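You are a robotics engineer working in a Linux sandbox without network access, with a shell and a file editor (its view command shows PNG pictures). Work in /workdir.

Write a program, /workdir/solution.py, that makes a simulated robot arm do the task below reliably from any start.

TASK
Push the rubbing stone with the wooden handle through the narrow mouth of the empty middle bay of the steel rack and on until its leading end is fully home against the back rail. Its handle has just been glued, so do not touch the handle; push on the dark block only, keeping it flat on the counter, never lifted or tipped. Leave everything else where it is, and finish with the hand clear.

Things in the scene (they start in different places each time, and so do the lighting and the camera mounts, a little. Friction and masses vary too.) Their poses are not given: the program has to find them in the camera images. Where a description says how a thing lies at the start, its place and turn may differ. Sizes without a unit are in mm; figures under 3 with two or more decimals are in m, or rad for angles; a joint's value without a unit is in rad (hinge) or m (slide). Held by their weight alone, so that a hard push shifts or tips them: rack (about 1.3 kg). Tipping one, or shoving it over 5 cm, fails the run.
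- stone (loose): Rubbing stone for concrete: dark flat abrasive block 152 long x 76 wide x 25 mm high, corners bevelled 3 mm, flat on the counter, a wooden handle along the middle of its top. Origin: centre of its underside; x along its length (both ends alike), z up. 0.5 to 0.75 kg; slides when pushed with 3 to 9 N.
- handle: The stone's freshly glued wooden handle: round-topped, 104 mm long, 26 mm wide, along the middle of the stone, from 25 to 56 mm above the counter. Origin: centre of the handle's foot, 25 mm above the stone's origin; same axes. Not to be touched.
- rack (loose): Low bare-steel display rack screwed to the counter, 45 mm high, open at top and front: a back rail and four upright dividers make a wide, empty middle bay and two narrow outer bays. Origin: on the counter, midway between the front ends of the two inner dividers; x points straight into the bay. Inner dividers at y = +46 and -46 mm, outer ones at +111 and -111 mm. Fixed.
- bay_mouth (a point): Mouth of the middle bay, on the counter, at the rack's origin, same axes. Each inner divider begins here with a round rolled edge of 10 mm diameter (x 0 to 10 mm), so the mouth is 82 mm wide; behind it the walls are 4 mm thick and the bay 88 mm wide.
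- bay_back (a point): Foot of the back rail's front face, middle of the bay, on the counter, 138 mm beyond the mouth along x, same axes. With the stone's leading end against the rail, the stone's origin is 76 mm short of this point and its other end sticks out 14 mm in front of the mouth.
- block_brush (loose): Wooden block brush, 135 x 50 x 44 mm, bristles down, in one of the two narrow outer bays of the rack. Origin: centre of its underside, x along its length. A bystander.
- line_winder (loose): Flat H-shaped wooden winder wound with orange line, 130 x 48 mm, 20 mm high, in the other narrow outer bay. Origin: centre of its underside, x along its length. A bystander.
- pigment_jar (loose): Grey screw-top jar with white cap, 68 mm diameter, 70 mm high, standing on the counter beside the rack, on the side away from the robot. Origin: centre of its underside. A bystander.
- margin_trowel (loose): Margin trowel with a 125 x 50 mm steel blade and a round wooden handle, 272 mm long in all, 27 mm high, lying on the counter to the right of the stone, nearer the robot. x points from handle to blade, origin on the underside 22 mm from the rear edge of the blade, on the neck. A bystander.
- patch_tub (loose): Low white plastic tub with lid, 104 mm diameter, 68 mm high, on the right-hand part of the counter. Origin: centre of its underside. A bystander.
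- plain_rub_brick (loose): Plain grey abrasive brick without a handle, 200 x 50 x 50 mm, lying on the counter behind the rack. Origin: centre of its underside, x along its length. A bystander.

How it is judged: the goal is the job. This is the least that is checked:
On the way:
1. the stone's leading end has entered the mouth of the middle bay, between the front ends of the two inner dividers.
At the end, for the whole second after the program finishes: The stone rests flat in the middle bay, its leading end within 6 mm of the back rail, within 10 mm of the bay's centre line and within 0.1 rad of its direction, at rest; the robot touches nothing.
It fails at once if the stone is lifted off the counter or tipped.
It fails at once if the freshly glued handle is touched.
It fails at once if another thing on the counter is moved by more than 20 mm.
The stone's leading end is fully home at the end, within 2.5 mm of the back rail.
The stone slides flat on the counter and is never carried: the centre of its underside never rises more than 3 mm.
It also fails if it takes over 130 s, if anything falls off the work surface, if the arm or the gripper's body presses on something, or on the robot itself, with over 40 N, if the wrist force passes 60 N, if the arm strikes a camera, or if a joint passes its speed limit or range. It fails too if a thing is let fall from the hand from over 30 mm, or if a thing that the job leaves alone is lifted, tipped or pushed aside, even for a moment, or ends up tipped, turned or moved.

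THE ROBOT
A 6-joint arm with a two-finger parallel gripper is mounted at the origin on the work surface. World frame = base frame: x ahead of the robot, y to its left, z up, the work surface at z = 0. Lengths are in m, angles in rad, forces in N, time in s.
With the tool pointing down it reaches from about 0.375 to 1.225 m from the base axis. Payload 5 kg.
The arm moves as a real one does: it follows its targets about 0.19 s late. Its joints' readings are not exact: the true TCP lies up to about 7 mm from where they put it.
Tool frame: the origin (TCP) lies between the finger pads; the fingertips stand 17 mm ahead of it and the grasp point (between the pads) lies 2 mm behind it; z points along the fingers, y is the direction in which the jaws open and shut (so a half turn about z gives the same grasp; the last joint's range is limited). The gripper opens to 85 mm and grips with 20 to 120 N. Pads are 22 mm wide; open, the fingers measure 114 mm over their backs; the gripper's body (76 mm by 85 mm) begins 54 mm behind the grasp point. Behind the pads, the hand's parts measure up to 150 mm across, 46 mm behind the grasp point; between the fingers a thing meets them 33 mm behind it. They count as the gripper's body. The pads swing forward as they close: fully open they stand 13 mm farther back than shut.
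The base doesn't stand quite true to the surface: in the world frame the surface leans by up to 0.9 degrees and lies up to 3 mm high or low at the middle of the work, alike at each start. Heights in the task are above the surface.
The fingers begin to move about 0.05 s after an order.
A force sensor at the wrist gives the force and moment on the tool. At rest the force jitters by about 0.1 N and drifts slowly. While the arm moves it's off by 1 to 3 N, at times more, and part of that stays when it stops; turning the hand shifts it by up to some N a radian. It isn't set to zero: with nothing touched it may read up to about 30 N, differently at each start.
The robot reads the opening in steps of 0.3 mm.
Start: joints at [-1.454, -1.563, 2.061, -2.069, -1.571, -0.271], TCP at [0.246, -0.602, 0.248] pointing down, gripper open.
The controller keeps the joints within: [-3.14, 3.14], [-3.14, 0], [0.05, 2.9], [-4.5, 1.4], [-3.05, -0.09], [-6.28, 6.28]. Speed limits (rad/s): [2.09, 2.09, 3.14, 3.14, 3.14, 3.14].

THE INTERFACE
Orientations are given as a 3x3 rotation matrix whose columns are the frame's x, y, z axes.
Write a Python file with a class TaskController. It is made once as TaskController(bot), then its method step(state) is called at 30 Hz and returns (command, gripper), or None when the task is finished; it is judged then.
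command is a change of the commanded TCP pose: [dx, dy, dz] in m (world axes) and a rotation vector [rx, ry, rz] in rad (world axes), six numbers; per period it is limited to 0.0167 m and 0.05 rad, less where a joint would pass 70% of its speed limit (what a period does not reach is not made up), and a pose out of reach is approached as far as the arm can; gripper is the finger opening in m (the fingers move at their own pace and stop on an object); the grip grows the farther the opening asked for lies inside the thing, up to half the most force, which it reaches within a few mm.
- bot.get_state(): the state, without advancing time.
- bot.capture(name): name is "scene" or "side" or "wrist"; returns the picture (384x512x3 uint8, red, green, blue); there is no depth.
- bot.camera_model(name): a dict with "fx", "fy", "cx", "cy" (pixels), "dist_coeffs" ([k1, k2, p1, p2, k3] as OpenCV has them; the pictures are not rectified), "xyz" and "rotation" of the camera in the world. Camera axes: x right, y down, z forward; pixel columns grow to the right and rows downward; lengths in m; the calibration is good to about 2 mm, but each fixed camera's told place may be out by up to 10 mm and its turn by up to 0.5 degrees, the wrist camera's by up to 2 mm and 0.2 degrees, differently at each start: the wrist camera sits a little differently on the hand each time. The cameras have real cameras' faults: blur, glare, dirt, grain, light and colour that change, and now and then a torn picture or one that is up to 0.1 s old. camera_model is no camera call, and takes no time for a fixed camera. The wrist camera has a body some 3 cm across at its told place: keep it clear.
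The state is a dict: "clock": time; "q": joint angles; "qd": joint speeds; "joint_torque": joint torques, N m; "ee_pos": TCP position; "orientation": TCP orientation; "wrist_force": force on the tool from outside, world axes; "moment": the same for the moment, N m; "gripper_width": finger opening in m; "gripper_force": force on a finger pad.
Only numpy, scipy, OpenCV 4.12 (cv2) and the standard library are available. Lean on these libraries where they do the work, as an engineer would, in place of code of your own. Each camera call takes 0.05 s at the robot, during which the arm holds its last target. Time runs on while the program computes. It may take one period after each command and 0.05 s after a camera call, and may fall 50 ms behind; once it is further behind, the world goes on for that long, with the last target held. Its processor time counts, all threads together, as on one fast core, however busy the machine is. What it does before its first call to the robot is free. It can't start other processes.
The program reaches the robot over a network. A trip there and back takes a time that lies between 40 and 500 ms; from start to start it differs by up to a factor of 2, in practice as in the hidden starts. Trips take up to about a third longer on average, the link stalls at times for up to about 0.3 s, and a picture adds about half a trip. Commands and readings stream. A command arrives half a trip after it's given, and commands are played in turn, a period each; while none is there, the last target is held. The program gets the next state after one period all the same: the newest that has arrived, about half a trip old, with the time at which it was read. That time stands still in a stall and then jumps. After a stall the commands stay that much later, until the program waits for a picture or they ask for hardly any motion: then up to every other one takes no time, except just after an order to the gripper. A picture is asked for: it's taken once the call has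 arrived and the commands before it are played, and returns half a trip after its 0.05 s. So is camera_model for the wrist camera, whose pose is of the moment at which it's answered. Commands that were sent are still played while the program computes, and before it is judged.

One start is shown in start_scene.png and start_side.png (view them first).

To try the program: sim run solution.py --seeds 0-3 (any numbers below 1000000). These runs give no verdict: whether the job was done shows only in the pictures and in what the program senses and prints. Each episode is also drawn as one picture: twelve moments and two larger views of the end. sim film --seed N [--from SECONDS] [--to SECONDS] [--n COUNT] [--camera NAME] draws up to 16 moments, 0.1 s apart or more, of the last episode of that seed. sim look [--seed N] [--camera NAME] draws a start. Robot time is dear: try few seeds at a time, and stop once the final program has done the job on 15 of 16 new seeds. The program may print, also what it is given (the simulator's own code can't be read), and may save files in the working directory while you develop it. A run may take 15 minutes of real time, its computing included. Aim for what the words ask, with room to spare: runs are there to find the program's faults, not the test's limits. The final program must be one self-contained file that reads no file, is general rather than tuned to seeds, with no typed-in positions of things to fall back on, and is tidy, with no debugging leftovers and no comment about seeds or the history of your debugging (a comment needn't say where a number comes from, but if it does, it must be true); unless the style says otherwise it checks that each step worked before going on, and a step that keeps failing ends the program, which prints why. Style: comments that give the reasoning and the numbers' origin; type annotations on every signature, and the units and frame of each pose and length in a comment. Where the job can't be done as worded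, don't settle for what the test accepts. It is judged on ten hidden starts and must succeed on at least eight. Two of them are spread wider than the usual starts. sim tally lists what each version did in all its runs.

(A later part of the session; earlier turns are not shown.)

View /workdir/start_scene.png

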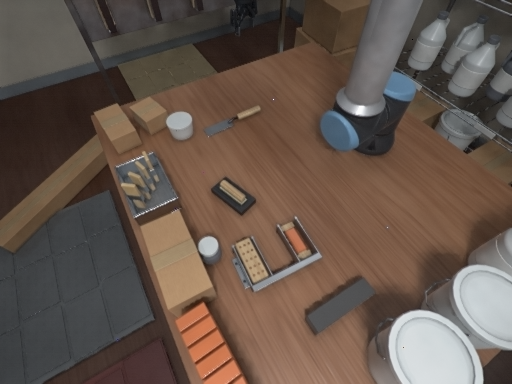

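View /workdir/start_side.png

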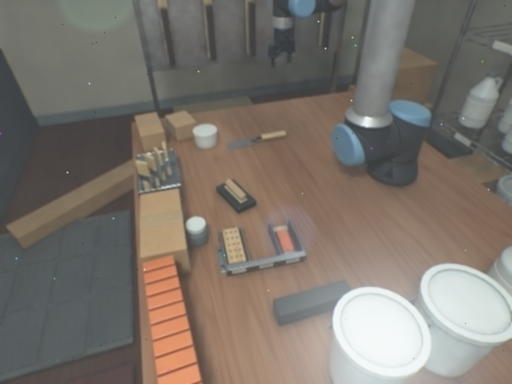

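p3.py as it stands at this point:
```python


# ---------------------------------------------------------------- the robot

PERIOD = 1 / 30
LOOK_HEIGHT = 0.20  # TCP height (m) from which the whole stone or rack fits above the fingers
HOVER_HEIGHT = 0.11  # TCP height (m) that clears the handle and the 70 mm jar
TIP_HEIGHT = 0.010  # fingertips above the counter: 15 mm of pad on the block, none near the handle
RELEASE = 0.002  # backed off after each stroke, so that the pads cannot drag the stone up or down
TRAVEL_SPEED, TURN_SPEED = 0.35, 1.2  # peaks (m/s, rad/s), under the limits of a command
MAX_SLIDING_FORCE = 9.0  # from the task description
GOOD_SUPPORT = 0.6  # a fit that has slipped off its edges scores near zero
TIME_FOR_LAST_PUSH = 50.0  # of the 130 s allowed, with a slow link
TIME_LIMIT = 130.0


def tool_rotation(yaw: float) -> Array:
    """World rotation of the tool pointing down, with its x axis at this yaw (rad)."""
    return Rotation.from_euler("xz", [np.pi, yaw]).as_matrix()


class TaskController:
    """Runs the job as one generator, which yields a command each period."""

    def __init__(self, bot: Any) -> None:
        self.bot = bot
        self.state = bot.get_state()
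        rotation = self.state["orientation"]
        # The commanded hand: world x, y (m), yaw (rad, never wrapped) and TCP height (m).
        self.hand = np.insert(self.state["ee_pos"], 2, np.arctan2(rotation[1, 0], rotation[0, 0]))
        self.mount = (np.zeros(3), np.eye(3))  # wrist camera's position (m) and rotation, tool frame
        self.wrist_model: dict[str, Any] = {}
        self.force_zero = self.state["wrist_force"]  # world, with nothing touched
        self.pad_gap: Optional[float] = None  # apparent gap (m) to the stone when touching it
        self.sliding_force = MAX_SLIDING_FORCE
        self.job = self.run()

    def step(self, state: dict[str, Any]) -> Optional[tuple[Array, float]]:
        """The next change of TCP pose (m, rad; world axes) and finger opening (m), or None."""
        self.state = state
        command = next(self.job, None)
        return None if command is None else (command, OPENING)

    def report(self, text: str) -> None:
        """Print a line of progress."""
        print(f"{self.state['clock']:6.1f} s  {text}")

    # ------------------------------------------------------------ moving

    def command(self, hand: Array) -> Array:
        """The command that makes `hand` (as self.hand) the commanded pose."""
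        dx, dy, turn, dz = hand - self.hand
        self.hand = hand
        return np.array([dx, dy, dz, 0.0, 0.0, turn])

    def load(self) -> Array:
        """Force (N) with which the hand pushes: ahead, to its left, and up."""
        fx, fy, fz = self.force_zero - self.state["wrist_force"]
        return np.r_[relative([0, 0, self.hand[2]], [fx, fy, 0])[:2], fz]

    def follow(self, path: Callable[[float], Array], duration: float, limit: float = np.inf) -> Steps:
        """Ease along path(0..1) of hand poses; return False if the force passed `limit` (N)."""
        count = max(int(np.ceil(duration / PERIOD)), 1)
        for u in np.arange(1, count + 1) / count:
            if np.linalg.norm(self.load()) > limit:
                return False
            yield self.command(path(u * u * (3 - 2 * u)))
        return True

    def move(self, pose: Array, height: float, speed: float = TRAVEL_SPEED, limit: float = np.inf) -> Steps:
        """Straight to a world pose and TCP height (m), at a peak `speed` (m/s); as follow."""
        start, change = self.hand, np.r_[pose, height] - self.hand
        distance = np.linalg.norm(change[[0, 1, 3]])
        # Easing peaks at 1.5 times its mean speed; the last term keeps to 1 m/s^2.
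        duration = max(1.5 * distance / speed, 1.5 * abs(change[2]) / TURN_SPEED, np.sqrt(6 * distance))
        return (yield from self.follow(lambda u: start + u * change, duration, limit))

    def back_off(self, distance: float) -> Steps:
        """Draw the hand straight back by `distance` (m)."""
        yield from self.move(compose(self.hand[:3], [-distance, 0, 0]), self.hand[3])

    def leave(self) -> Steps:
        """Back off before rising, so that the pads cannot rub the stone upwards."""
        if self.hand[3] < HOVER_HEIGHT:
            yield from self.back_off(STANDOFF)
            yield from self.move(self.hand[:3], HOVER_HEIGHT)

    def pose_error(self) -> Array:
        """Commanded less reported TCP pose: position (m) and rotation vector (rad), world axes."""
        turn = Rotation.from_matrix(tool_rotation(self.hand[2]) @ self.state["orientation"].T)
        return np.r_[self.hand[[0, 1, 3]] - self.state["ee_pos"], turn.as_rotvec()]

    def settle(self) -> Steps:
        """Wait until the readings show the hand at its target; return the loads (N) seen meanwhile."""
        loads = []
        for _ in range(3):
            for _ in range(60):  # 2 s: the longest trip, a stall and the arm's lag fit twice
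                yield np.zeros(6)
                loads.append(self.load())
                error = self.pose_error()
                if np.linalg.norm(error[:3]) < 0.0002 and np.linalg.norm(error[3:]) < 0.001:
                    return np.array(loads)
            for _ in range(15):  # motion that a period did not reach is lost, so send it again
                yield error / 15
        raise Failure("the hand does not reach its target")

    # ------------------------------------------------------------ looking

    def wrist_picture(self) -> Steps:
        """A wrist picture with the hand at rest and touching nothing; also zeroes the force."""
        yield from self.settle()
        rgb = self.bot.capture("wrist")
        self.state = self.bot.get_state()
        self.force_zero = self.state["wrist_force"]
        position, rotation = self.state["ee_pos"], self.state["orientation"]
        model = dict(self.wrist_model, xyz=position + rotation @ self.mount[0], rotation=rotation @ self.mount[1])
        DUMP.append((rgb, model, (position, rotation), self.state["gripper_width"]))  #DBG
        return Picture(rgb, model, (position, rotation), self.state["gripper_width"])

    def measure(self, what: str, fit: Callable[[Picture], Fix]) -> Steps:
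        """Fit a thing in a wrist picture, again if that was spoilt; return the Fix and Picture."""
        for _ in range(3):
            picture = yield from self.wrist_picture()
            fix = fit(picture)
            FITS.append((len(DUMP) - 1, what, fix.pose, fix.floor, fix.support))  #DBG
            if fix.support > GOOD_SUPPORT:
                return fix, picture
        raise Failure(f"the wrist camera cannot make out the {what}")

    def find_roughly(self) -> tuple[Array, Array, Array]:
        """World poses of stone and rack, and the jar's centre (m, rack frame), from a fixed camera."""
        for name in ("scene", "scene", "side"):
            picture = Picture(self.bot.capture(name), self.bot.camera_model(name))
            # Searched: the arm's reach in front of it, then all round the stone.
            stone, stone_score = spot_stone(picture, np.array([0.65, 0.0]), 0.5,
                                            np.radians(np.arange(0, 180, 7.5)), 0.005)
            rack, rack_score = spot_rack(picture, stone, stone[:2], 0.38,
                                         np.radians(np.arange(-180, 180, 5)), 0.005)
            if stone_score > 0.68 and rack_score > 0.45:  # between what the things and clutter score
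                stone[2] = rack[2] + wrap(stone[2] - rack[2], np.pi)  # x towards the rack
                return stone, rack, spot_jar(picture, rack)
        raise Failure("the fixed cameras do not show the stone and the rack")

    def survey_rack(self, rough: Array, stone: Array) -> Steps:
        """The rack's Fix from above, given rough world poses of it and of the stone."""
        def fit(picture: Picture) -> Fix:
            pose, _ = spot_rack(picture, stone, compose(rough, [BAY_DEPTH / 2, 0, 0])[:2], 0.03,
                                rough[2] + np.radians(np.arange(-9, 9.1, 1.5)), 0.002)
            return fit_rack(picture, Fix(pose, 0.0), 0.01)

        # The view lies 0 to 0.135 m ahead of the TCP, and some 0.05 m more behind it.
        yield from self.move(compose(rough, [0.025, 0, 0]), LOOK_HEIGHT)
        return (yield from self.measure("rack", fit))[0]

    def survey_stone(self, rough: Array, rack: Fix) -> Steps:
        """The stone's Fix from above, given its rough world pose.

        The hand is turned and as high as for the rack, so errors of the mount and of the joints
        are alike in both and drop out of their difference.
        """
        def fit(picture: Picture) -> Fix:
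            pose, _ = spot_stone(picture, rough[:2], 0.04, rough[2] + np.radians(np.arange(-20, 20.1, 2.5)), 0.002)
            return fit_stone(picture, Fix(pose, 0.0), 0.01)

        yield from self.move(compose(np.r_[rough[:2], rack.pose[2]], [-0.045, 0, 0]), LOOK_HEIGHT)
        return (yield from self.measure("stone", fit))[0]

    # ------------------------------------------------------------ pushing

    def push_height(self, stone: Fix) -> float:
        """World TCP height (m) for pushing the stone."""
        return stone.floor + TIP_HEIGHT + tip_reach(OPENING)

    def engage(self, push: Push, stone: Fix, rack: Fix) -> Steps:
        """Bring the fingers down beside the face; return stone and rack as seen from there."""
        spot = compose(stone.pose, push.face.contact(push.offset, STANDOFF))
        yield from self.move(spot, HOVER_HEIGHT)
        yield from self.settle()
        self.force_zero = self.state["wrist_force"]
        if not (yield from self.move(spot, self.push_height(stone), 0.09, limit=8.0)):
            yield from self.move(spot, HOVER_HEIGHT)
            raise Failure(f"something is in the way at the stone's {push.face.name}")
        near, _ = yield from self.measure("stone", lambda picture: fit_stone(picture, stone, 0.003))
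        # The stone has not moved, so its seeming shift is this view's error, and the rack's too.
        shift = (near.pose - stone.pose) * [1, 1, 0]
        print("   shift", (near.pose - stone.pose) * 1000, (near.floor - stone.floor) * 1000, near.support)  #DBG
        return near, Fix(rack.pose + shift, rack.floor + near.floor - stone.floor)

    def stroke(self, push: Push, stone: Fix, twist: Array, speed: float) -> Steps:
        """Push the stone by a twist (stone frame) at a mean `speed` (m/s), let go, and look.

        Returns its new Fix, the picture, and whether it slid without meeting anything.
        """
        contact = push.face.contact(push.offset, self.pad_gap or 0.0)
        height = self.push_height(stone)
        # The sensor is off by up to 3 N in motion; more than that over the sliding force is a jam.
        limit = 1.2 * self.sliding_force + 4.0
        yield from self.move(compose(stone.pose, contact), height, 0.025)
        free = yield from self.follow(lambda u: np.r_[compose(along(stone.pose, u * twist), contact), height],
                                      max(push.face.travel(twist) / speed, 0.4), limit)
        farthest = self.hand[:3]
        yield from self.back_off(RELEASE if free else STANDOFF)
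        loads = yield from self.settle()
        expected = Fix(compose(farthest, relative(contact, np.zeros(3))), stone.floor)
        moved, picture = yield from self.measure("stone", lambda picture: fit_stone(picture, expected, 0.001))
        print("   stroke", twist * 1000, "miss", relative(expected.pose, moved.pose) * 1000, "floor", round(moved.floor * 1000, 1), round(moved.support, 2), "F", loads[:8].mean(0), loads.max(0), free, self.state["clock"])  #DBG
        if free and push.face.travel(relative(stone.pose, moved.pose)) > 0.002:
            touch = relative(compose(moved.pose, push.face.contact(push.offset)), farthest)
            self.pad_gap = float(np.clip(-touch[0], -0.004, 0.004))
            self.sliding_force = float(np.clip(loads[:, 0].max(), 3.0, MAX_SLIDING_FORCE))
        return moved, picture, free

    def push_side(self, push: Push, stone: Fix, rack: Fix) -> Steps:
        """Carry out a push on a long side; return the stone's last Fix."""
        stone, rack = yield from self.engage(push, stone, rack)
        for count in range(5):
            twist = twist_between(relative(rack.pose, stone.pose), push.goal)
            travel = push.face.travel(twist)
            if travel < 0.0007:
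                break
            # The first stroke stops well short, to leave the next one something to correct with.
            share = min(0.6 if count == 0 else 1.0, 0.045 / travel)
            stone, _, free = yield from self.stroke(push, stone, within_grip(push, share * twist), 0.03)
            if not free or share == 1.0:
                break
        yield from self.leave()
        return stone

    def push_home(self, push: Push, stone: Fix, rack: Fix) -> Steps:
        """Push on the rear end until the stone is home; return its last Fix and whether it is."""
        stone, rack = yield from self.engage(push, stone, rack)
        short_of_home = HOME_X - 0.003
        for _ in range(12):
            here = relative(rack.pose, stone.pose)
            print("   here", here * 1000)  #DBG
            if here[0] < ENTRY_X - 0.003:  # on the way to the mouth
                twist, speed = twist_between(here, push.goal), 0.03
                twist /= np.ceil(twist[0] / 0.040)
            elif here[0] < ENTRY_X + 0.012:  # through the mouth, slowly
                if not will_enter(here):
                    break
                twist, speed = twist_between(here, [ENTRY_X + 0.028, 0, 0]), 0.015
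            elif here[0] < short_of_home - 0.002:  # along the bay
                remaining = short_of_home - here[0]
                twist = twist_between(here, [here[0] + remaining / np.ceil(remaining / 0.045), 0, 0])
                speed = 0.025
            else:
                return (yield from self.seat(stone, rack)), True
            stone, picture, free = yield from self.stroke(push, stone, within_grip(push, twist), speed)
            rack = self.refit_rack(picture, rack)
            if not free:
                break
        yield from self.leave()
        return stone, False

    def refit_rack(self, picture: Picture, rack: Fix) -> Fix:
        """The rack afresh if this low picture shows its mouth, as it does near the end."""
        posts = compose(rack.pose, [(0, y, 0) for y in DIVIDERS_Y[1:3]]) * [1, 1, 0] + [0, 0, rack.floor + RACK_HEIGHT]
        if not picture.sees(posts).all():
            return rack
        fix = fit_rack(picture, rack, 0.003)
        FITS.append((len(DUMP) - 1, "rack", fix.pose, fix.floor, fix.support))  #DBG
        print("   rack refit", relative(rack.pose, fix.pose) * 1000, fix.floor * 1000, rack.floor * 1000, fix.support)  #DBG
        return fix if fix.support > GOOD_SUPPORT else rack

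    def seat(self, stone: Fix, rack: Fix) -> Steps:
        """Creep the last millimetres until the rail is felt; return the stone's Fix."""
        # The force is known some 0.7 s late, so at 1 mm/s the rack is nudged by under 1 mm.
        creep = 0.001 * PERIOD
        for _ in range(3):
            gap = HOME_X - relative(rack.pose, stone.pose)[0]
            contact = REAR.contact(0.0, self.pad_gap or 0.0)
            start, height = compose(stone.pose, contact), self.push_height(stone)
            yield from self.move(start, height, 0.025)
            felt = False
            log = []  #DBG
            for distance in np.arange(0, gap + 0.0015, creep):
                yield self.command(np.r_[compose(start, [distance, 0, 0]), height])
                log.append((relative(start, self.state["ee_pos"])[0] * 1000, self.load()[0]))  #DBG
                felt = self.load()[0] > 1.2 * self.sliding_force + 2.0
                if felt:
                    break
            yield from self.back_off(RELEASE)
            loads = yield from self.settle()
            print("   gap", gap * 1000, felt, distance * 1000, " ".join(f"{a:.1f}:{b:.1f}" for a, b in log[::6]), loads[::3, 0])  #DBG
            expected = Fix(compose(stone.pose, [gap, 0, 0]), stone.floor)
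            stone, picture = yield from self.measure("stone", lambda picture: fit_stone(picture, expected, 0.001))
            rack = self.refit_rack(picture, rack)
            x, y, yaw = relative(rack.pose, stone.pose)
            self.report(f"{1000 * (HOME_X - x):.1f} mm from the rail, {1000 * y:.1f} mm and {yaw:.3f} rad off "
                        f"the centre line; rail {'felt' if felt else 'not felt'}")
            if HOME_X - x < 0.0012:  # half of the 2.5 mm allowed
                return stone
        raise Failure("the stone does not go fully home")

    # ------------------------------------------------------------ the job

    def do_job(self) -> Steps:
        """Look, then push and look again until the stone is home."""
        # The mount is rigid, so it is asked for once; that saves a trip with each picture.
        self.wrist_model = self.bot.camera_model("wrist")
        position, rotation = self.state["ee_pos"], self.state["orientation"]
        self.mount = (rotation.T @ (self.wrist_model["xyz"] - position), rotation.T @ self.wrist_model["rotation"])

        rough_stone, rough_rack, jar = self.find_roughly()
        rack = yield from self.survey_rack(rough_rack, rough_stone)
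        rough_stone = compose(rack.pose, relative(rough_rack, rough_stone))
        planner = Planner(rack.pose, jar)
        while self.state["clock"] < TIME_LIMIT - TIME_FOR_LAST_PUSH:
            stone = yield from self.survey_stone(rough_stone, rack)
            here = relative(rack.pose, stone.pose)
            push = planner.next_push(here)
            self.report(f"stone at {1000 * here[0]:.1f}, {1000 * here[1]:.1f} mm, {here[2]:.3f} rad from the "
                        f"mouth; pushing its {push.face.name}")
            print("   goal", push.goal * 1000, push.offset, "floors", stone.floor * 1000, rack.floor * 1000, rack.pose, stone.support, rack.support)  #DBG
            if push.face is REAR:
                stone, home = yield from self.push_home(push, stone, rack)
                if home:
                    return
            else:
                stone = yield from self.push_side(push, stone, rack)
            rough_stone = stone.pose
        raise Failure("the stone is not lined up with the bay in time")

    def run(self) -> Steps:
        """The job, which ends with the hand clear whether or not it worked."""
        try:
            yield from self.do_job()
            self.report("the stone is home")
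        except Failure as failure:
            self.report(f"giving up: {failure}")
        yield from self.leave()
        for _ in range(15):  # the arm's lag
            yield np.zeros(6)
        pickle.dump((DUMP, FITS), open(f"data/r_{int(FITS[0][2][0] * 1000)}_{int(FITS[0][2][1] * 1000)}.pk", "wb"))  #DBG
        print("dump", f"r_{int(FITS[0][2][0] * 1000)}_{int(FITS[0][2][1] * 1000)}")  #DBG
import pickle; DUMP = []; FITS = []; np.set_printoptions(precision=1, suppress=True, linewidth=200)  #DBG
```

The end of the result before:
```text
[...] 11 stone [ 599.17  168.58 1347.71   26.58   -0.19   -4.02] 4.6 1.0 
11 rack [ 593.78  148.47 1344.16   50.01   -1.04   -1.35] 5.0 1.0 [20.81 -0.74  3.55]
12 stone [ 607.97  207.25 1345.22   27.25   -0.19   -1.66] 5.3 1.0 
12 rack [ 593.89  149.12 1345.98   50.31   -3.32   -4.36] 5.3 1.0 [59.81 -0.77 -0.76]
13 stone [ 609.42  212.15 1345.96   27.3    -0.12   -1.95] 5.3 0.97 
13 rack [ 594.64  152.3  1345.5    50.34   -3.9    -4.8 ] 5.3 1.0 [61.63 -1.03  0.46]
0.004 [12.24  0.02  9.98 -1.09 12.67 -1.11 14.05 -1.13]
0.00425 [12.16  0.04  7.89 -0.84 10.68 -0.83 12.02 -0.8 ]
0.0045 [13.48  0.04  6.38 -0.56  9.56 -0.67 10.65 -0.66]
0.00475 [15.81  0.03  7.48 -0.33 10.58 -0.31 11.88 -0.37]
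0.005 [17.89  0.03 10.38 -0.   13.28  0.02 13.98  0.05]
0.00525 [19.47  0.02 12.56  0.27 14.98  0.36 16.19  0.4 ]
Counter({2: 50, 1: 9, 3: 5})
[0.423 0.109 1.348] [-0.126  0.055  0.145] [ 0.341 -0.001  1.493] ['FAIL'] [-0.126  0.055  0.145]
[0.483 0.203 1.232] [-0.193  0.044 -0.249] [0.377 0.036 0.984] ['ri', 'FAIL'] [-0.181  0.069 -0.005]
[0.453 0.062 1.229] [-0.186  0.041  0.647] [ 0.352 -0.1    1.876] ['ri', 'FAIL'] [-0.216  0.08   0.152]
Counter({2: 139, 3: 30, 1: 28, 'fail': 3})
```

```bash
cd /workdir; cat > sub.py <<'E'
def sub(f,pairs):
    s=open(f).read()
    for a,b in pairs:
        assert s.count(a)==1,(f,a,s.count(a))
        s=s.replace(a,b)
    open(f,'w').write(s)
def between(f,a,b,new):
    s=open(f).read();i=s.index(a);j=s.index(b,i);open(f,'w').write(s[:i]+new+s[j:])
E
python3 - <<'E'
from sub import *
sub('p3.py',[
('''        self.pad_gap: Optional[float] = None  # apparent gap (m) to the stone when touching it
        self.sliding_force = MAX_SLIDING_FORCE
''','''        self.peak_force = 0.0  # largest level force (N) since it was last reset
        self.sliding_force: Optional[float] = None  # largest of any free stroke so far (N)
        self.pad_gap = 0.0  # seeming gap (m) to the stone when touching it: the mount's error
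'''),
('''        self.state = state
        command =''','''        self.state = state
        self.peak_force = max(self.peak_force, np.linalg.norm(self.load()[:2]))
        command ='''),
('''limit: float = np.inf) -> Steps:
        """Ease along path(0..1) of hand poses; return False if the force passed `limit` (N)."""''',
'''blocked: Callable[[], bool]) -> Steps:
        """Ease along path(0..1) of hand poses for `duration` (s); return False if blocked."""'''),
('if np.linalg.norm(self.load()) > limit:','if blocked():'),
('speed: float = TRAVEL_SPEED, limit: float = np.inf) -> Steps:','speed: float = TRAVEL_SPEED,\n             blocked: Callable[[], bool] = lambda: False) -> Steps:'),
('duration, limit))','duration, blocked))'),
('0.09, limit=8.0)','0.09, lambda: abs(self.load()[2]) > 8.0)'),
('''; return the loads (N) seen meanwhile."""
        loads = []
''','''."""
'''),
('''                loads.append(self.load())
''',''),
('return np.array(loads)','return'),
('''    def back_off(''','''    def hold(self, duration: float) -> Steps:
        """Keep the target for `duration` (s)."""
        for _ in range(round(duration / PERIOD)):
            yield np.zeros(6)

    def back_off('''),
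('''        for _ in range(15):  # the arm's lag
            yield np.zeros(6)
''','''        yield from self.hold(2 * ARM_LAG)
        if "rack" in vars(self):  #DBG
            yield from self.move(compose(self.rack.pose, [0.062, -0.008, 0]), 0.12)  #DBG
            yield from self.wrist_picture()  #DBG
'''),
('PERIOD = 1 / 30\n','PERIOD, ARM_LAG = 1 / 30, 0.19  # s\n'),
('short_of_home = HOME_X - 0.003','short_of_home = HOME_X - CREEP_DISTANCE'),
('elif here[0] < short_of_home - 0.002:','elif here[0] < short_of_home - 0.0015:'),
('[ENTRY_X + 0.028, 0, 0]), 0.015','[ENTRY_X + 0.020, 0, 0]), 0.012'),
('TRAVEL_SPEED, TURN_SPEED =','CREEP_DISTANCE = 0.006  # leaves room to learn the sliding force, though the gap be 2 mm less\nCREEP_SPEED = 0.0008  # m/s: a force is known some 0.7 s late, so the rack is nudged about 0.6 mm\nTRAVEL_SPEED, TURN_SPEED ='),
('''                if home:
                    return
''','''                self.rack = rack  #DBG
                if home:
                    return
                self.report("the stone was off line or caught; looking again")
                rack = yield from self.survey_rack(rack.pose, rough_stone)  # it may have been shoved
'''),
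])
between('p3.py','        contact = push.face.contact(push.offset, self.pad_gap or','    def push_side','''        contact = push.face.contact(push.offset, self.pad_gap)
        height = self.push_height(stone)
        # The rack weighs about two stones, so catching on it about triples the force. The added
        # 2 N allow for the sensor's error in motion.
        limit = 1.5 * (self.sliding_force or MAX_SLIDING_FORCE) + 2.0
        self.peak_force = 0.0
        yield from self.move(compose(stone.pose, contact), height, 0.025)
        if (yield from self.follow(lambda u: np.r_[compose(along(stone.pose, u * twist), contact), height],
                                   max(push.face.travel(twist) / speed, 0.4), lambda: self.peak_force > limit)):
            yield from self.hold(2 * ARM_LAG)  # or the arm would turn back before it has arrived
        farthest = self.hand[:3]
        yield from self.back_off(RELEASE)
        expected = Fix(compose(farthest, relative(contact, np.zeros(3))), stone.floor)
        moved, picture = yield from self.measure("stone", lambda picture: fit_stone(picture, expected, 0.001))
        free = self.peak_force <= limit
        print("   stroke", twist * 1000, "miss", relative(expected.pose, moved.pose) * 1000, "floor", round(moved.floor * 1000, 1), round(moved.support, 2), "F", round(self.peak_force, 1), round(limit, 1), self.state["clock"])  #DBG
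        if free and push.face.travel(relative(stone.pose, moved.pose)) > 0.002:
            touch = relative(compose(moved.pose, push.face.contact(push.offset)), farthest)
            self.pad_gap = float(np.clip(-touch[0], -0.004, 0.004))
            self.sliding_force = float(np.clip(self.peak_force, self.sliding_force or 3.0, MAX_SLIDING_FORCE))
        return moved, picture, free

''')
between('p3.py','    def seat(','    # ------------------------------------------------------------ the job','''    def creep(self, stone: Fix, distance: float) -> Steps:
        """Push the stone on very slowly, by at most `distance` (m); return whether it met the rail."""
        start, height = compose(stone.pose, REAR.contact(0.0, self.pad_gap)), self.push_height(stone)
        yield from self.move(start, height, 0.01)
        sliding = []  # forces (N) from when the pads are surely on the stone, 1 mm in
        log = self.log = []  #DBG
        for commanded in np.arange(0, distance, CREEP_SPEED * PERIOD):
            yield self.command(np.r_[compose(start, [commanded, 0, 0]), height])
            log.append((relative(start, self.state["ee_pos"])[0] * 1000, self.load()[0], self.load()[2]))  #DBG
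            if relative(start, self.state["ee_pos"])[0] > 0.001:
                sliding.append(self.load()[0])
            # The rack gives way at a few N, so the rail shows only as a step over the sliding force.
            if len(sliding) > 15 and min(sliding[-3:]) > 1.3 * np.median(sliding) + 0.8:
                return True
        return False

    def seat(self, stone: Fix, rack: Fix) -> Steps:
        """Creep the last millimetres and check the result in a picture; return the stone's Fix."""
        for _ in range(3):
            gap = HOME_X - relative(rack.pose, stone.pose)[0]
            felt = yield from self.creep(stone, gap + 0.0015)
            expected = Fix(compose(self.hand[:3], relative(REAR.contact(0.0, self.pad_gap), np.zeros(3))), stone.floor)
            yield from self.back_off(RELEASE)
            print("   gap", gap * 1000, felt, " ".join(f"{a:.1f}:{b:.1f}/{c:.1f}" for a, b, c in self.log[::-10][::-1]))  #DBG
            stone, picture = yield from self.measure("stone", lambda picture: fit_stone(picture, expected, 0.001))
            rack = self.refit_rack(picture, rack)
            x, y, yaw = relative(rack.pose, stone.pose)
            self.report(f"{1000 * (HOME_X - x):.1f} mm from the rail, {1000 * y:.1f} mm and {yaw:.3f} rad off "
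                        f"the centre line; rail {'felt' if felt else 'not felt'}")
            # Of the 2.5 mm allowed; the picture alone is good to about 1 mm.
            if HOME_X - x < (0.0015 if felt else 0.0008):
                return stone
        raise Failure("the stone does not go fully home")

''')
E
cat p1.py p2.py p3.py > dev.py; sim run dev.py --seeds 0; sim run dev.py --seeds 4-6
```

```text
seed 0: ran (66.83 s, 0.62 s of it while the program computed)
  peaks (forces smoothed over 0.04 s; joint_speed as a share of its limit): {'wrist_N': 4.96, 'joint_speed': 0.4}
  printed:
       9.3 s  stone at -150.0, 29.3 mm, 0.230 rad from the mouth; pushing its left side
       goal [-143.   -0.   -0.] 0.00794170973149379 floors 3.203712211637795 6.38705950801053 [0.6 0.1 1.3] 1.0 1.0
       shift [-1.4  0.8 -1.4] 1.0809869910443255 0.8333333333333334
       stroke [   2.2  -18.  -137.2] miss [-0.5  1.3  2.2] floor 4.5 1.0 F 3.0 15.5 18.2417
       stroke [  1.9 -13.3 -93.6] miss [-0.3 -0.   2.7] floor 4.5 1.0 F 3.4 6.6 20.7417
      25.3 s  stone at -143.3, -0.6 mm, 0.002 rad from the mouth; pushing its rear end
       goal [-84.   0.   0.] 0.0 floors 3.541848417973746 6.38705950801053 [0.6 0.1 1.3] 1.0 1.0
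       shift [ 0.2  0.1 -0.7] -1.071120882798319 1.0
       here [-143.3   -0.6    1.5]
       stroke [29.7  0.3 -0.7] miss [-0.5 -0.3  0.6] floor 2.7 1.0 F 3.6 7.1 34.0333
       here [-114.2   -0.6    1.4]
       stroke [30.2  0.6 -1.4] miss [ 0.2 -0.3  0.9] floor 3.0 1.0 F 3.3 7.4 36.9833
       here [-83.8  -0.3   0.9]
       stroke [19.8  0.3 -0.9] miss [-0.1 -0.2 -0.4] floor 3.2 0.98 F 3.0 7.4 40.5917
       here [-64.1  -0.2  -0.4]
       stroke [40.   0.2  0.4] miss [ 0.1 -0.4  0.9] floor 3.6 1.0 F 3.9 7.4 44.2083
       here [-23.9  -0.4   0.9]
       stroke [40.   0.4 -0.9] miss [-0.1 -0.2  3.9] floor 3.9 0.89 F 3.5 7.9 47.8667
       rack refit [-0.1 -0.1 -2.7] 4.917140092918645 5.315938625212211 1.0
       here [16.  -0.1  6.6]
       stroke [40.  -0.  -6.6] miss [ 0.6 -0.5 -1.2] floor 5.4 0.92 F 3.9 7.9 51.475
       rack refit [0.7 0.1 1. ] 5.300768544465491 4.917140092918645 1.0
       here [55.9 -0.7 -2.2]
       gap 6.055413323824789 True -2.0:-0.0/0.0 -1.0:0.3/0.4 -0.1:1.8/1.5 0.2:1.8/1.7 0.5:1.7/1.5 0.7:1.7/1.5 1.0:1.9/1.4 1.3:1.9/1.1 1.5:1.7/1.0 1.8:1.5/1.0 2.1:1.5/1.2 2.4:1.5/1.1 2.6:1.7/1.1 2.9:1.8/1.4 3.1:1.8/1.0 3.4:1.8/0.9 3.7:2.0/0.8 3.9:1.7/0.8 4.2:1.7/0.8 4.4:1.8/0.6 4.7:1.6/0.6 5.0:1.4/0.8 5.3:1.5/0.7 5.5:1.5/0.7 5.7:3.7/0.3
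       rack refit [ 0.4  0.1 -0. ] 5.338340387822417 5.300768544465491 1.0
      61.5 s  0.2 mm from the rail, -0.8 mm and -0.002 rad off the centre line; rail felt
      61.5 s  the stone is home
    dump r_593_148
seed 0 drawn, picture: /workdir/pics/film_6_0.png
1 run
seed 4: ran (69.28 s, 0.56 s of it while the program computed)
  peaks (forces smoothed over 0.04 s; joint_speed as a share of its limit): {'wrist_N': 5.44, 'joint_speed': 0.35}
  printed:
       9.3 s  stone at -191.7, 14.1 mm, -0.309 rad from the mouth; pushing its right side
       goal [-181.7   40.  -400. ] 0.003867223764320939 floors 0.8537647658103178 3.591586254513987 [0.6 0.1 1.6] 1.0 1.0
       shift [-1.   2.   0.3] 0.7430909392656497 1.0
       stroke [  0.2  16.6 -54.7] miss [0.1 0.4 1.3] floor 1.4 1.0 F 2.5 15.5 18.1333
       stroke [  0.1  10.7 -37.7] miss [ 0.  -0.1  1.2] floor 1.4 1.0 F 2.1 6.5 20.5583
      24.6 s  stone at -181.6, 40.5 mm, -0.398 rad from the mouth; pushing its rear end
       goal [-84.   0.   0.] 0.0 floors 0.7554998856112369 3.591586254513987 [0.6 0.1 1.6] 1.0 1.0
       shift [ 0.1  0.2 -0.2] -0.6975141348611047 1.0
       here [-181.6   40.5 -398.4]
       stroke [ 34.8  -6.8 132.8] miss [-0.3 -0.2  1.4] floor 0.4 1.0 F 3.6 6.5 33.0833
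       here [-151.2   22.6 -264.2]
       stroke [ 34.9  -6.8 132.1] miss [ 0.  -0.1  1.3] floor 0.7 1.0 F 3.3 7.4 36.2917
       here [-118.3    8.9 -130.8]
       stroke [ 34.9  -6.7 130.8] miss [-0.1 -0.1  1.3] floor 1.0 1.0 F 3.4 7.4 39.4667
       here [-84.1  -0.1   1.3]
       stroke [20.1  0.1 -1.3] miss [0.1 0.  1.5] floor 1.1 1.0 F 2.8 7.4 43.3
       here [-63.9   0.    1.5]
       stroke [40.  -0.1 -1.5] miss [-0.  -0.2  1.4] floor 1.5 1.0 F 3.1 7.4 46.9
       here [-23.9  -0.2   1.4]
       stroke [40.   0.2 -1.4] miss [-0.1 -0.3 -0.4] floor 2.0 1.0 F 3.1 7.4 50.525
       rack refit [-0.   0.1 -0.6] 2.2082591689488797 2.8940721196528822 1.0
       here [16.  -0.5  0.2]
       stroke [40.   0.5 -0.2] miss [ 0.4 -0.5 -1.4] floor 2.9 1.0 F 3.0 7.4 54.1
       rack refit [ 0.6  0.  -2.4] 2.6312164962552926 2.2082591689488797 1.0
       here [55.8 -0.5  1. ]
       gap 6.184100042980978 True -2.0:-0.0/0.1 -0.9:-0.3/0.4 0.0:1.1/2.2 0.3:1.1/2.3 0.5:1.2/2.3 0.8:1.3/2.3 1.0:1.3/2.3 1.3:1.4/2.4 1.6:1.4/2.2 1.8:1.5/2.3 2.1:1.5/2.1 2.4:1.5/2.2 2.7:1.6/2.1 2.9:1.4/1.9 3.2:1.2/1.8 3.5:1.4/1.7 3.7:1.4/1.7 4.0:1.3/1.7 4.3:1.4/1.5 4.5:1.6/1.6 4.8:1.5/1.7 5.1:1.9/1.6 5.3:1.7/1.7 5.5:1.6/1.7 5.8:3.6/1.9
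       rack refit [0.2 0.1 0.1] 2.64743622520066 2.6312164962552926 1.0
      64.0 s  0.1 mm from the rail, -0.7 mm and 0.002 rad off the centre line; rail felt
      64.0 s  the stone is home
    dump r_615_87
seed 5: ran (69.54 s, 0.53 s of it while the program computed)
  peaks (forces smoothed over 0.04 s; joint_speed as a share of its limit): {'wrist_N': 3.9, 'joint_speed': 0.35}
  printed:
       9.1 s  stone at -203.6, -8.1 mm, -0.454 rad from the mouth; pushing its right side
       goal [-193.6   25.  -250. ] -0.010127002187296104 floors 1.750415319668703 3.9711972907469293 [0.5 0.1 1.5] 1.0 1.0
       shift [-2.   2.  -0.3] 0.18072587310984795 0.9824561403508771
       stroke [ -1.2  20.7 122.7] miss [ 0.2  1.4 -4. ] floor 1.7 1.0 F 1.8 15.5 17.9333
       stroke [-1.1 12.5 85.8] miss [ 0.   0.  -4.3] floor 1.7 1.0 F 2.2 6.5 20.4833
      24.7 s  stone at -193.2, 25.1 mm, -0.253 rad from the mouth; pushing its rear end
       goal [-84.   0.   0.] 0.0 floors 1.6306068027042535 3.9711972907469293 [0.5 0.1 1.5] 1.0 1.0
       shift [ 0.3 -0.1 -0.6] -1.1826717235122222 1.0
       here [-193.2   25.1 -253.5]
       stroke [37.3 -3.7 84.5] miss [-0.4 -0.3 -1.5] floor 0.7 1.0 F 3.3 6.5 33.3417
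       here [-158.    13.4 -170.5]
       stroke [37.5 -3.5 85.3] miss [-0.  -0.3 -1.3] floor 1.0 1.0 F 2.5 6.9 36.65
       here [-121.3    4.8  -86.5]
       stroke [37.5 -3.2 86.5] miss [-0.  -0.3 -1.6] floor 1.4 1.0 F 3.2 6.9 39.9083
       here [-84.   -0.3  -1.6]
       stroke [20.   0.3  1.6] miss [ 0.2 -0.3 -1.8] floor 1.5 1.0 F 2.0 6.9 43.7083
       here [-63.8  -0.3  -1.8]
       stroke [39.9  0.3  1.8] miss [-0.1 -0.4 -1.6] floor 1.9 1.0 F 2.8 6.9 47.2667
       here [-24.   -0.4  -1.6]
       stroke [40.   0.4  1.6] miss [ 0.  -0.5 -2.1] floor 2.5 1.0 F 2.9 6.9 50.8167
       rack refit [-0.1  0.3 -2.9] 2.4991066144575065 2.788525567234707 1.0
       here [16.1 -0.7  0.8]
       stroke [39.9  0.7 -0.8] miss [ 0.2 -0.5 -2.3] floor 3.3 1.0 F 2.3 6.9 54.3917
       rack refit [0.5 0.1 0.5] 2.8603926192884086 2.4991066144575065 1.0
       here [55.7 -0.7 -2.8]
       gap 6.272687405923863 True -1.9:0.0/0.1 -0.6:0.1/0.8 0.1:1.4/2.0 0.3:1.3/1.8 0.7:1.4/1.9 1.0:1.6/1.9 1.2:1.5/2.0 1.5:1.4/2.0 1.7:1.3/1.7 2.0:1.3/1.8 2.3:1.3/1.9 2.5:1.5/2.0 2.8:1.5/1.8 3.1:1.6/1.8 3.3:1.4/1.5 3.6:1.3/1.5 3.9:1.4/1.4 4.2:1.2/1.6 4.4:1.4/1.5 4.7:1.4/1.4 4.9:1.5/1.4 5.2:1.5/1.5 5.5:1.3/1.5 5.6:3.6/1.8
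       rack refit [ 0.5  0.1 -0.5] 2.9671791991421266 2.8603926192884086 1.0
      64.2 s  0.2 mm from the rail, -0.9 mm and -0.002 rad off the centre line; rail felt
      64.2 s  the stone is home
    dump r_544_89
seed 6: ran (48.15 s, 0.45 s of it while the program computed)
  peaks (forces smoothed over 0.04 s; joint_speed as a share of its limit): {'wrist_N': 4.67, 'joint_speed': 0.3}
  printed:
       8.3 s  stone at -137.8, 10.0 mm, -0.169 rad from the mouth; pushing its rear end
       goal [-84.   0.   0.] 0.0 floors 3.2624126861531684 5.984451249860329 [0.6 0.  1.5] 1.0 1.0
       shift [ 0.2  0.4 -1.6] -0.7981306273921324 1.0
       here [-137.8   10.  -170.2]
       stroke [27.3 -2.7 85.1] miss [-0.8 -0.  -1.7] floor 2.4 1.0 F 2.7 15.5 16.375
       here [-111.9    3.9  -86.8]
       stroke [28.  -2.7 86.8] miss [ 0.1 -0.2 -0.2] floor 2.5 1.0 F 3.8 6.5 19.2333
       here [-83.9  -0.2  -0.2]
       stroke [19.9  0.2  0.2] miss [ 0.4 -0.3 -1.4] floor 2.9 0.83 F 2.6 7.7 22.6833
       here [-63.6  -0.3  -1.4]
       stroke [39.9  0.3  1.4] miss [-0.1 -0.3  0.2] floor 3.1 0.92 F 3.2 7.7 26.1
       here [-23.8  -0.3   0.2]
       stroke [39.9  0.3 -0.2] miss [-0.1 -0.3 -0. ] floor 3.4 0.92 F 3.3 7.7 29.5583
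       rack refit [-0.4  0.1 -0.8] 4.383733146814735 5.186320622468196 1.0
       here [16.4 -0.4  0.8]
       stroke [39.6  0.4 -0.8] miss [ 0.6 -0.7  1.1] floor 4.8 0.91 F 3.2 7.7 33.1417
       rack refit [ 0.5 -0.  -0.5] 4.819012169198958 4.383733146814735 1.0
       here [56.1 -0.7  1.6]
       gap 5.946151805421088 True -2.0:0.1/-0.2 -0.6:0.1/-0.4 0.0:1.7/1.7 0.3:1.7/1.7 0.6:1.6/1.9 0.8:1.8/1.8 1.1:1.8/2.0 1.4:1.8/1.9 1.6:1.7/2.0 1.9:1.7/2.0 2.1:1.6/1.9 2.4:1.9/2.0 2.7:2.0/2.0 2.9:2.1/2.1 3.2:2.1/2.1 3.5:2.0/1.7 3.7:2.1/1.6 4.0:2.0/1.5 4.3:2.3/1.6 4.6:2.2/1.6 4.8:2.0/1.4 5.1:2.0/1.4 5.3:2.0/1.5 5.6:2.2/1.5 5.8:3.8/1.7
       rack refit [ 0.4 -0.1 -0.1] 4.8972212095626455 4.819012169198958 1.0
      43.0 s  -0.0 mm from the rail, -0.7 mm and 0.003 rad off the centre line; rail felt
      43.0 s  the stone is home
    dump r_557_20
seed 4 drawn, picture: /workdir/pics/film_9_4.png
seed 5 drawn, picture: /workdir/pics/film_9_5.png
seed 6 drawn, picture: /workdir/pics/film_9_6.png
3 run
```

```bash
cd /workdir; cat > ends.py <<'E'
import sys,pickle,cv2,numpy as np
I=[cv2.resize(pickle.load(open(f'data/{n}.pk','rb'))[0][-1][0][20:230,100:400,::-1],None,fx=1.7,fy=1.7,interpolation=2) for n in sys.argv[1:]]
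while len(I)%4:I.append(0*I[0])
cv2.imwrite('m.png',np.vstack([np.hstack(I[i:i+4]) for i in range(0,len(I),4)]))
E
python3 ends.py r_593_148 r_615_87 r_544_89 r_557_20; sim film --seed 4 --from 31 --to 64 --n 6 --camera side
```

View /workdir/m.png

```bash
cd /workdir; for s in 32 9 20 60; do sim run dev.py --seeds $s | grep -v '  here'| cut -c1-330; done
```

```text
picture: /workdir/pics/part_0_4.png
```

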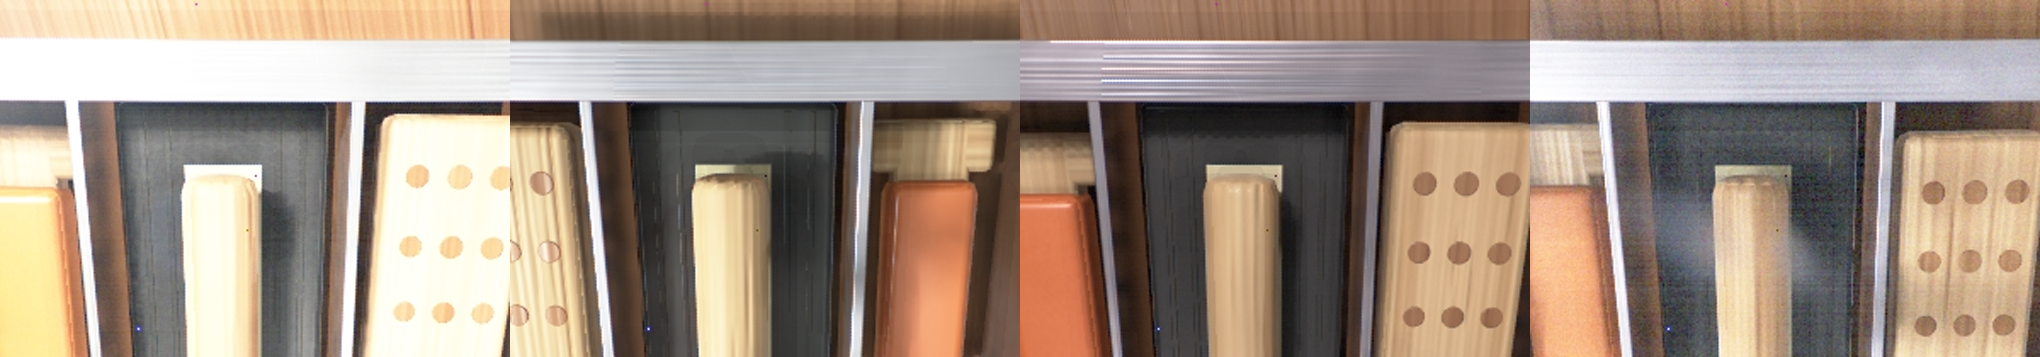

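```text
seed 32: ran (65.88 s, 0.5 s of it while the program computed)
  peaks (forces smoothed over 0.04 s; joint_speed as a share of its limit): {'wrist_N': 5.36, 'joint_speed': 0.39}
  printed:
       8.7 s  stone at -159.5, 33.0 mm, 0.172 rad from the mouth; pushing its left side
       goal [-154.5   -0.    -0. ] 0.0035517504921820354 floors 3.60166042518692 6.004738420108145 [0.5 0.1 1.5] 1.0 1.0
       shift [ 0.2 -0.6  0.9] 0.30084203269192117 1.0
       stroke [   1.3  -20.  -103.6] miss [-0.1 -0.  -1.9] floor 4.2 1.0 F 4.2 15.5 17.6667
       stroke [  0.9 -13.3 -67.1] miss [-0.1  0.1 -2. ] floor 4.3 1.0 F 4.1 8.3 20.05
      24.7 s  stone at -154.8, -0.2 mm, -0.003 rad from the mouth; pushing its rear end
       goal [-84.   0.   0.] 0.0 floors 3.2733953112270355 6.004738420108145 [0.5 0.1 1.5] 1.0 1.0
       shift [0.4 0.  1.1] -0.6012099718980535 0.9629629629629629
       stroke [35.4  0.1  1. ] miss [ 0.1 -0.6 -3.2] floor 3.0 1.0 F 3.9 8.3 33.1333
       stroke [35.4  0.7  4.2] miss [-0.1 -0.6 -3. ] floor 3.3 1.0 F 3.2 8.3 36.4
       stroke [20.1  0.6  3. ] miss [-0.  -0.4 -3.5] floor 3.4 1.0 F 3.1 8.3 40.0417
       stroke [40.   0.5  3.5] miss [-0.  -0.7 -3.4] floor 3.8 1.0 F 3.3 8.3 43.5
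       stroke [40.   0.7  3.4] miss [ 0.1 -0.7 -2.9] floor 4.3 0.97 F 3.4 8.3 47.0917
       rack refit [-0.4 -0.1 -1.6] 4.499446775912852 5.403528448210092 0.96875
       stroke [39.6  0.6  1.3] miss [ 0.1 -0.7 -3.5] floor 4.8 1.0 F 3.7 8.3 50.75
       rack refit [0.4 0.2 0.3] 4.8629800382951265 4.499446775912852 1.0
       gap 6.325251312833159 True -2.0:-0.0/0.0 -1.1:0.2/-0.0 0.0:1.7/1.3 0.3:1.7/1.3 0.6:2.0/1.4 0.9:1.9/1.6 1.1:2.1/1.6 1.4:2.0/1.6 1.7:2.1/1.7 1.9:2.1/1.9 2.1:2.1/1.7 2.4:2.3/1.9 2.7:2.3/1.7 2.9:2.4/1.5 3.2:2.3/1.8 3.5:2.2/1.4 3.8:2.5/1.6 4.0:2.5/1.4 4.3:2.3/1.4 4.6:2.4/1.4 4.8:2.3/1.4 5.1:2.3/1.4 5.4:2.3/1.2 5.6:2.3/1.2 5.8:
       rack refit [0.4 0.1 0.4] 4.899744766804298 4.8629800382951265 1.0
      60.6 s  0.3 mm from the rail, -1.3 mm and -0.008 rad off the centre line; rail felt
      60.6 s  the stone is home
    dump r_510_128
seed 32 drawn, picture: /workdir/pics/film_10_32.png
1 run
seed 9: ran (63.43 s, 0.65 s of it while the program computed)
  peaks (forces smoothed over 0.04 s; joint_speed as a share of its limit): {'wrist_N': 4.01, 'joint_speed': 0.39}
  printed:
       8.2 s  stone at -191.8, -7.9 mm, 0.282 rad from the mouth; pushing its left side
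       goal [-181.8  -35.   350. ] -0.0036890626235581243 floors 3.5329607375326164 5.7093465185018495 [0.5 0.1 1.4] 1.0 1.0
       shift [-1.2 -1.5  0.3] -0.3220775168650339 0.956140350877193
       stroke [  0.6 -17.3  40.4] miss [-0.   0.1 -0.1] floor 3.3 1.0 F 2.5 15.5 16.025
       stroke [  0.5 -11.6  27.1] miss [-0.   0.   0.2] floor 3.4 1.0 F 3.0 6.5 18.225
      21.9 s  stone at -181.9, -35.0 mm, 0.350 rad from the mouth; pushing its rear end
       goal [-84.   0.   0.] 0.0 floors 3.6395560696363405 5.7093465185018495 [0.5 0.1 1.4] 1.0 1.0
       shift [-0.1  0.7 -0.6] -1.3278682654336849 1.0
       stroke [  34.3    5.8 -116.5] miss [-0.  -0.3  0.5] floor 2.5 1.0 F 1.6 6.5 29.5833
       stroke [  34.3    6.  -116.7] miss [ 0.  -0.3  0.9] floor 2.6 1.0 F 2.0 6.5 32.375
       stroke [  34.3    6.3 -117.6] miss [-0.1 -0.3  0.4] floor 2.6 1.0 F 2.5 6.5 35.2333
       stroke [20.1  0.3 -0.4] miss [ 0.1 -0.3  0.2] floor 2.8 1.0 F 2.5 6.5 38.5167
       stroke [40.   0.3 -0.2] miss [-0.1 -0.4 -2.9] floor 2.9 1.0 F 2.7 6.5 41.6917
       stroke [40.   0.5  2.9] miss [ 0.  -0.4  0.5] floor 3.6 0.86 F 2.6 6.5 45.0083
       rack refit [-1.6 -0.  -1.6] 4.068914951578129 4.381478253068165 1.0
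       stroke [38.4  0.3 -2.1] miss [ 0.6 -0.6 -0.1] floor 5.2 0.94 F 2.6 6.5 48.35
       rack refit [ 0.6  0.  -0.1] 4.420448067059047 4.068914951578129 1.0
       gap 5.977716397556191 True -1.8:0.2/0.3 -0.2:0.1/0.1 0.1:1.2/1.6 0.4:1.3/1.4 0.7:1.4/1.3 1.0:1.4/1.1 1.2:1.0/1.0 1.5:1.4/1.3 1.8:1.4/1.2 2.0:1.4/1.2 2.3:1.4/0.8 2.5:1.5/1.1 2.8:1.3/1.0 3.1:1.5/1.1 3.3:1.4/1.3 3.6:1.5/1.1 3.9:1.6/0.8 4.1:1.4/0.8 4.4:1.5/0.7 4.7:1.6/0.8 5.0:1.7/0.6 5.2:1.7/0.5 5.4:1.4/0.6 5.7:1.7/0.7 6.0:1.
       rack refit [ 0.3  0.1 -0.1] 4.4851809094436295 4.420448067059047 1.0
      58.4 s  -0.1 mm from the rail, -0.8 mm and 0.001 rad off the centre line; rail felt
      58.4 s  the stone is home
    dump r_470_133
seed 9 drawn, picture: /workdir/pics/film_11_9.png
1 run
seed 20: ran (72.48 s, 0.52 s of it while the program computed)
  peaks (forces smoothed over 0.04 s; joint_speed as a share of its limit): {'wrist_N': 4.84, 'joint_speed': 0.35}
  printed:
       9.2 s  stone at -178.2, -29.1 mm, 0.486 rad from the mouth; pushing its right side
       goal [-198.2   15.     0. ] 0.01847846388866753 floors 2.805289951244818 5.58217629233105 [0.5 0.1 1.6] 1.0 1.0
       shift [-0.6  2.3 -2.3] 0.7728973774697862 0.8761061946902655
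       stroke [  -5.4   28.8 -290.4] miss [0.4 0.  0.3] floor 3.3 0.99 F 2.2 15.5 19.175
       stroke [  -4.    19.2 -193.9] miss [ 0.3  0.1 -1.1] floor 3.2 1.0 F 2.4 6.5 21.975
      26.7 s  stone at -198.1, 15.5 mm, 0.000 rad from the mouth; pushing its rear end
       goal [-84.   0.   0.] 0.0 floors 1.7242463291641184 5.58217629233105 [0.5 0.1 1.6] 1.0 1.0
       shift [ 0.5  0.8 -3.8] -1.3368477517799946 1.0
       stroke [38.  -5.1  1.3] miss [-1.1 -0.5 -3.9] floor 0.6 1.0 F 3.3 6.5 35.6333
       stroke [38.6 -4.8  3.2] miss [ 0.  -0.4 -0.9] floor 0.7 1.0 F 2.4 6.9 38.9333
       stroke [38.5 -4.3  4.1] miss [ 0.2 -0.4 -2.9] floor 1.1 1.0 F 3.7 6.9 42.3667
       stroke [19.8  0.4  2.9] miss [ 0.1 -0.4 -2.5] floor 1.5 1.0 F 2.4 7.5 46.025
       stroke [40.   0.4  2.5] miss [-0.1 -0.4 -1.4] floor 1.9 1.0 F 3.2 7.5 49.725
       stroke [40.   0.5  1.4] miss [ 0.3 -0.8 -7.9] floor 2.7 0.95 F 3.3 7.5 53.5583
       rack refit [-0.4  0.4 -2.2] 3.914807572710101 4.245328540551055 1.0
       stroke [39.4  1.2  5.7] miss [ 0.8 -0.7 -0.7] floor 4.2 0.97 F 3.4 7.5 57.2917
       rack refit [0.5 0.  0.4] 4.374482377214925 3.914807572710101 1.0
       gap 5.699959201594364 True -2.0:0.1/0.0 -0.6:0.4/0.3 0.1:1.8/1.7 0.2:1.7/1.9 0.6:1.6/1.7 0.9:1.8/1.6 1.2:1.8/1.4 1.4:1.6/1.5 1.7:1.8/1.7 1.9:1.9/1.4 2.2:1.8/1.3 2.4:1.8/1.4 2.7:1.8/1.5 3.0:1.7/1.5 3.3:1.6/1.3 3.5:1.7/1.4 3.8:1.6/1.4 4.1:1.7/1.2 4.3:1.7/1.2 4.6:1.9/1.3 4.9:1.8/1.2 5.2:1.7/1.3 5.3:1.7/1.3 5.6:4.0/1.8
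       rack refit [ 0.5  0.1 -0.7] 4.4992353287927545 4.374482377214925 0.9807692307692307
      67.2 s  0.1 mm from the rail, -0.9 mm and -0.000 rad off the centre line; rail felt
      67.2 s  the stone is home
    dump r_512_90
seed 20 drawn, picture: /workdir/pics/film_12_20.png
1 run
seed 60: ran (82.32 s, 0.65 s of it while the program computed)
  peaks (forces smoothed over 0.04 s; joint_speed as a share of its limit): {'wrist_N': 4.05, 'joint_speed': 0.36}
  printed:
       9.0 s  stone at -145.7, 4.2 mm, 0.491 rad from the mouth; pushing its right side
       goal [-165.7   60.   250. ] 0.005378059815794271 floors 1.6320076099250875 3.553931694533753 [0.5 0.  1.8] 1.0 1.0
       shift [-3.8 -0.6  1.5] 0.9331079694500054 1.0
       stroke [   1.    35.7 -145.3] miss [ 0.3  1.4 -1.7] floor 2.1 1.0 F 1.9 15.5 19.3583
       stroke [  0.4  22.4 -95.1] miss [ 0.2  0.  -1.7] floor 1.9 1.0 F 1.8 6.5 22.1
      26.8 s  stone at -166.1, 60.9 mm, 0.249 rad from the mouth; pushing its left side
       goal [-156.1   -0.    -0. ] 0.002772596529242434 floors 1.0398095572333177 3.553931694533753 [0.5 0.  1.8] 1.0 1.0
       shift [ 0.7 -3.2  1.7] 0.3203446235550203 1.0
       stroke [   1.4  -37.1 -150.2] miss [-0.3  0.2  0.8] floor 1.8 0.99 F 3.3 6.5 36.0417
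       stroke [   1.2  -24.9 -101. ] miss [-0.1  0.   0.6] floor 2.1 1.0 F 3.2 6.9 38.8917
      43.4 s  stone at -156.0, -0.5 mm, -0.000 rad from the mouth; pushing its rear end
       goal [-84.   0.   0.] 0.0 floors 1.0054952272637725 3.553931694533753 [0.5 0.  1.8] 1.0 1.0
       shift [-0.1  0.6  0.7] -0.4137828515418246 1.0
       stroke [36.   0.3 -0.1] miss [-1.5 -0.2 -0.3] floor 0.7 1.0 F 2.2 6.9 51.075
       stroke [37.5  0.4  0.1] miss [ 0.2 -0.2 -1. ] floor 1.0 1.0 F 2.1 6.9 53.6667
       stroke [19.8  0.2  1. ] miss [ 1.1 -0.2 -1.4] floor 1.1 1.0 F 1.6 6.9 57.175
       stroke [39.6  0.2  1.4] miss [-0.1 -0.3 -1.2] floor 1.3 1.0 F 2.2 6.9 60.6667
       stroke [39.6  0.3  1.2] miss [ 0.  -0.4 -2.9] floor 1.8 1.0 F 2.6 6.9 64.2833
       rack refit [-0.6  0.  -1. ] 2.126918062243001 3.1401488429919286 1.0
       stroke [39.   0.5  1.8] miss [ 0.2 -0.6 -3.9] floor 2.6 1.0 F 2.0 6.9 67.725
       rack refit [ 0.6  0.1 -2.4] 2.451487016126852 2.126918062243001 1.0
       gap 6.371494857538865 True -1.5:0.1/-0.2 -0.1:1.0/1.1 0.2:0.9/1.1 0.5:0.6/1.0 0.7:0.8/1.2 1.0:1.0/1.0 1.3:0.9/0.9 1.6:1.0/1.0 1.9:1.0/1.1 2.1:1.1/1.0 2.4:1.1/1.1 2.6:1.1/1.1 2.9:1.2/1.0 3.2:1.2/1.1 3.5:1.4/1.0 3.7:1.2/1.1 4.0:1.5/1.0 4.2:1.4/0.9 4.5:1.4/1.2 4.8:1.3/1.1 5.1:1.1/1.0 5.2:1.4/1.1 5.5:3.0/2.6
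       rack refit [ 0.4  0.1 -0.6] 2.4773588784356844 2.451487016126852 1.0
      77.2 s  0.7 mm from the rail, -0.8 mm and -0.002 rad off the centre line; rail felt
      77.2 s  the stone is home
    dump r_475_23
seed 60 drawn, picture: /workdir/pics/film_13_60.png
1 run
```

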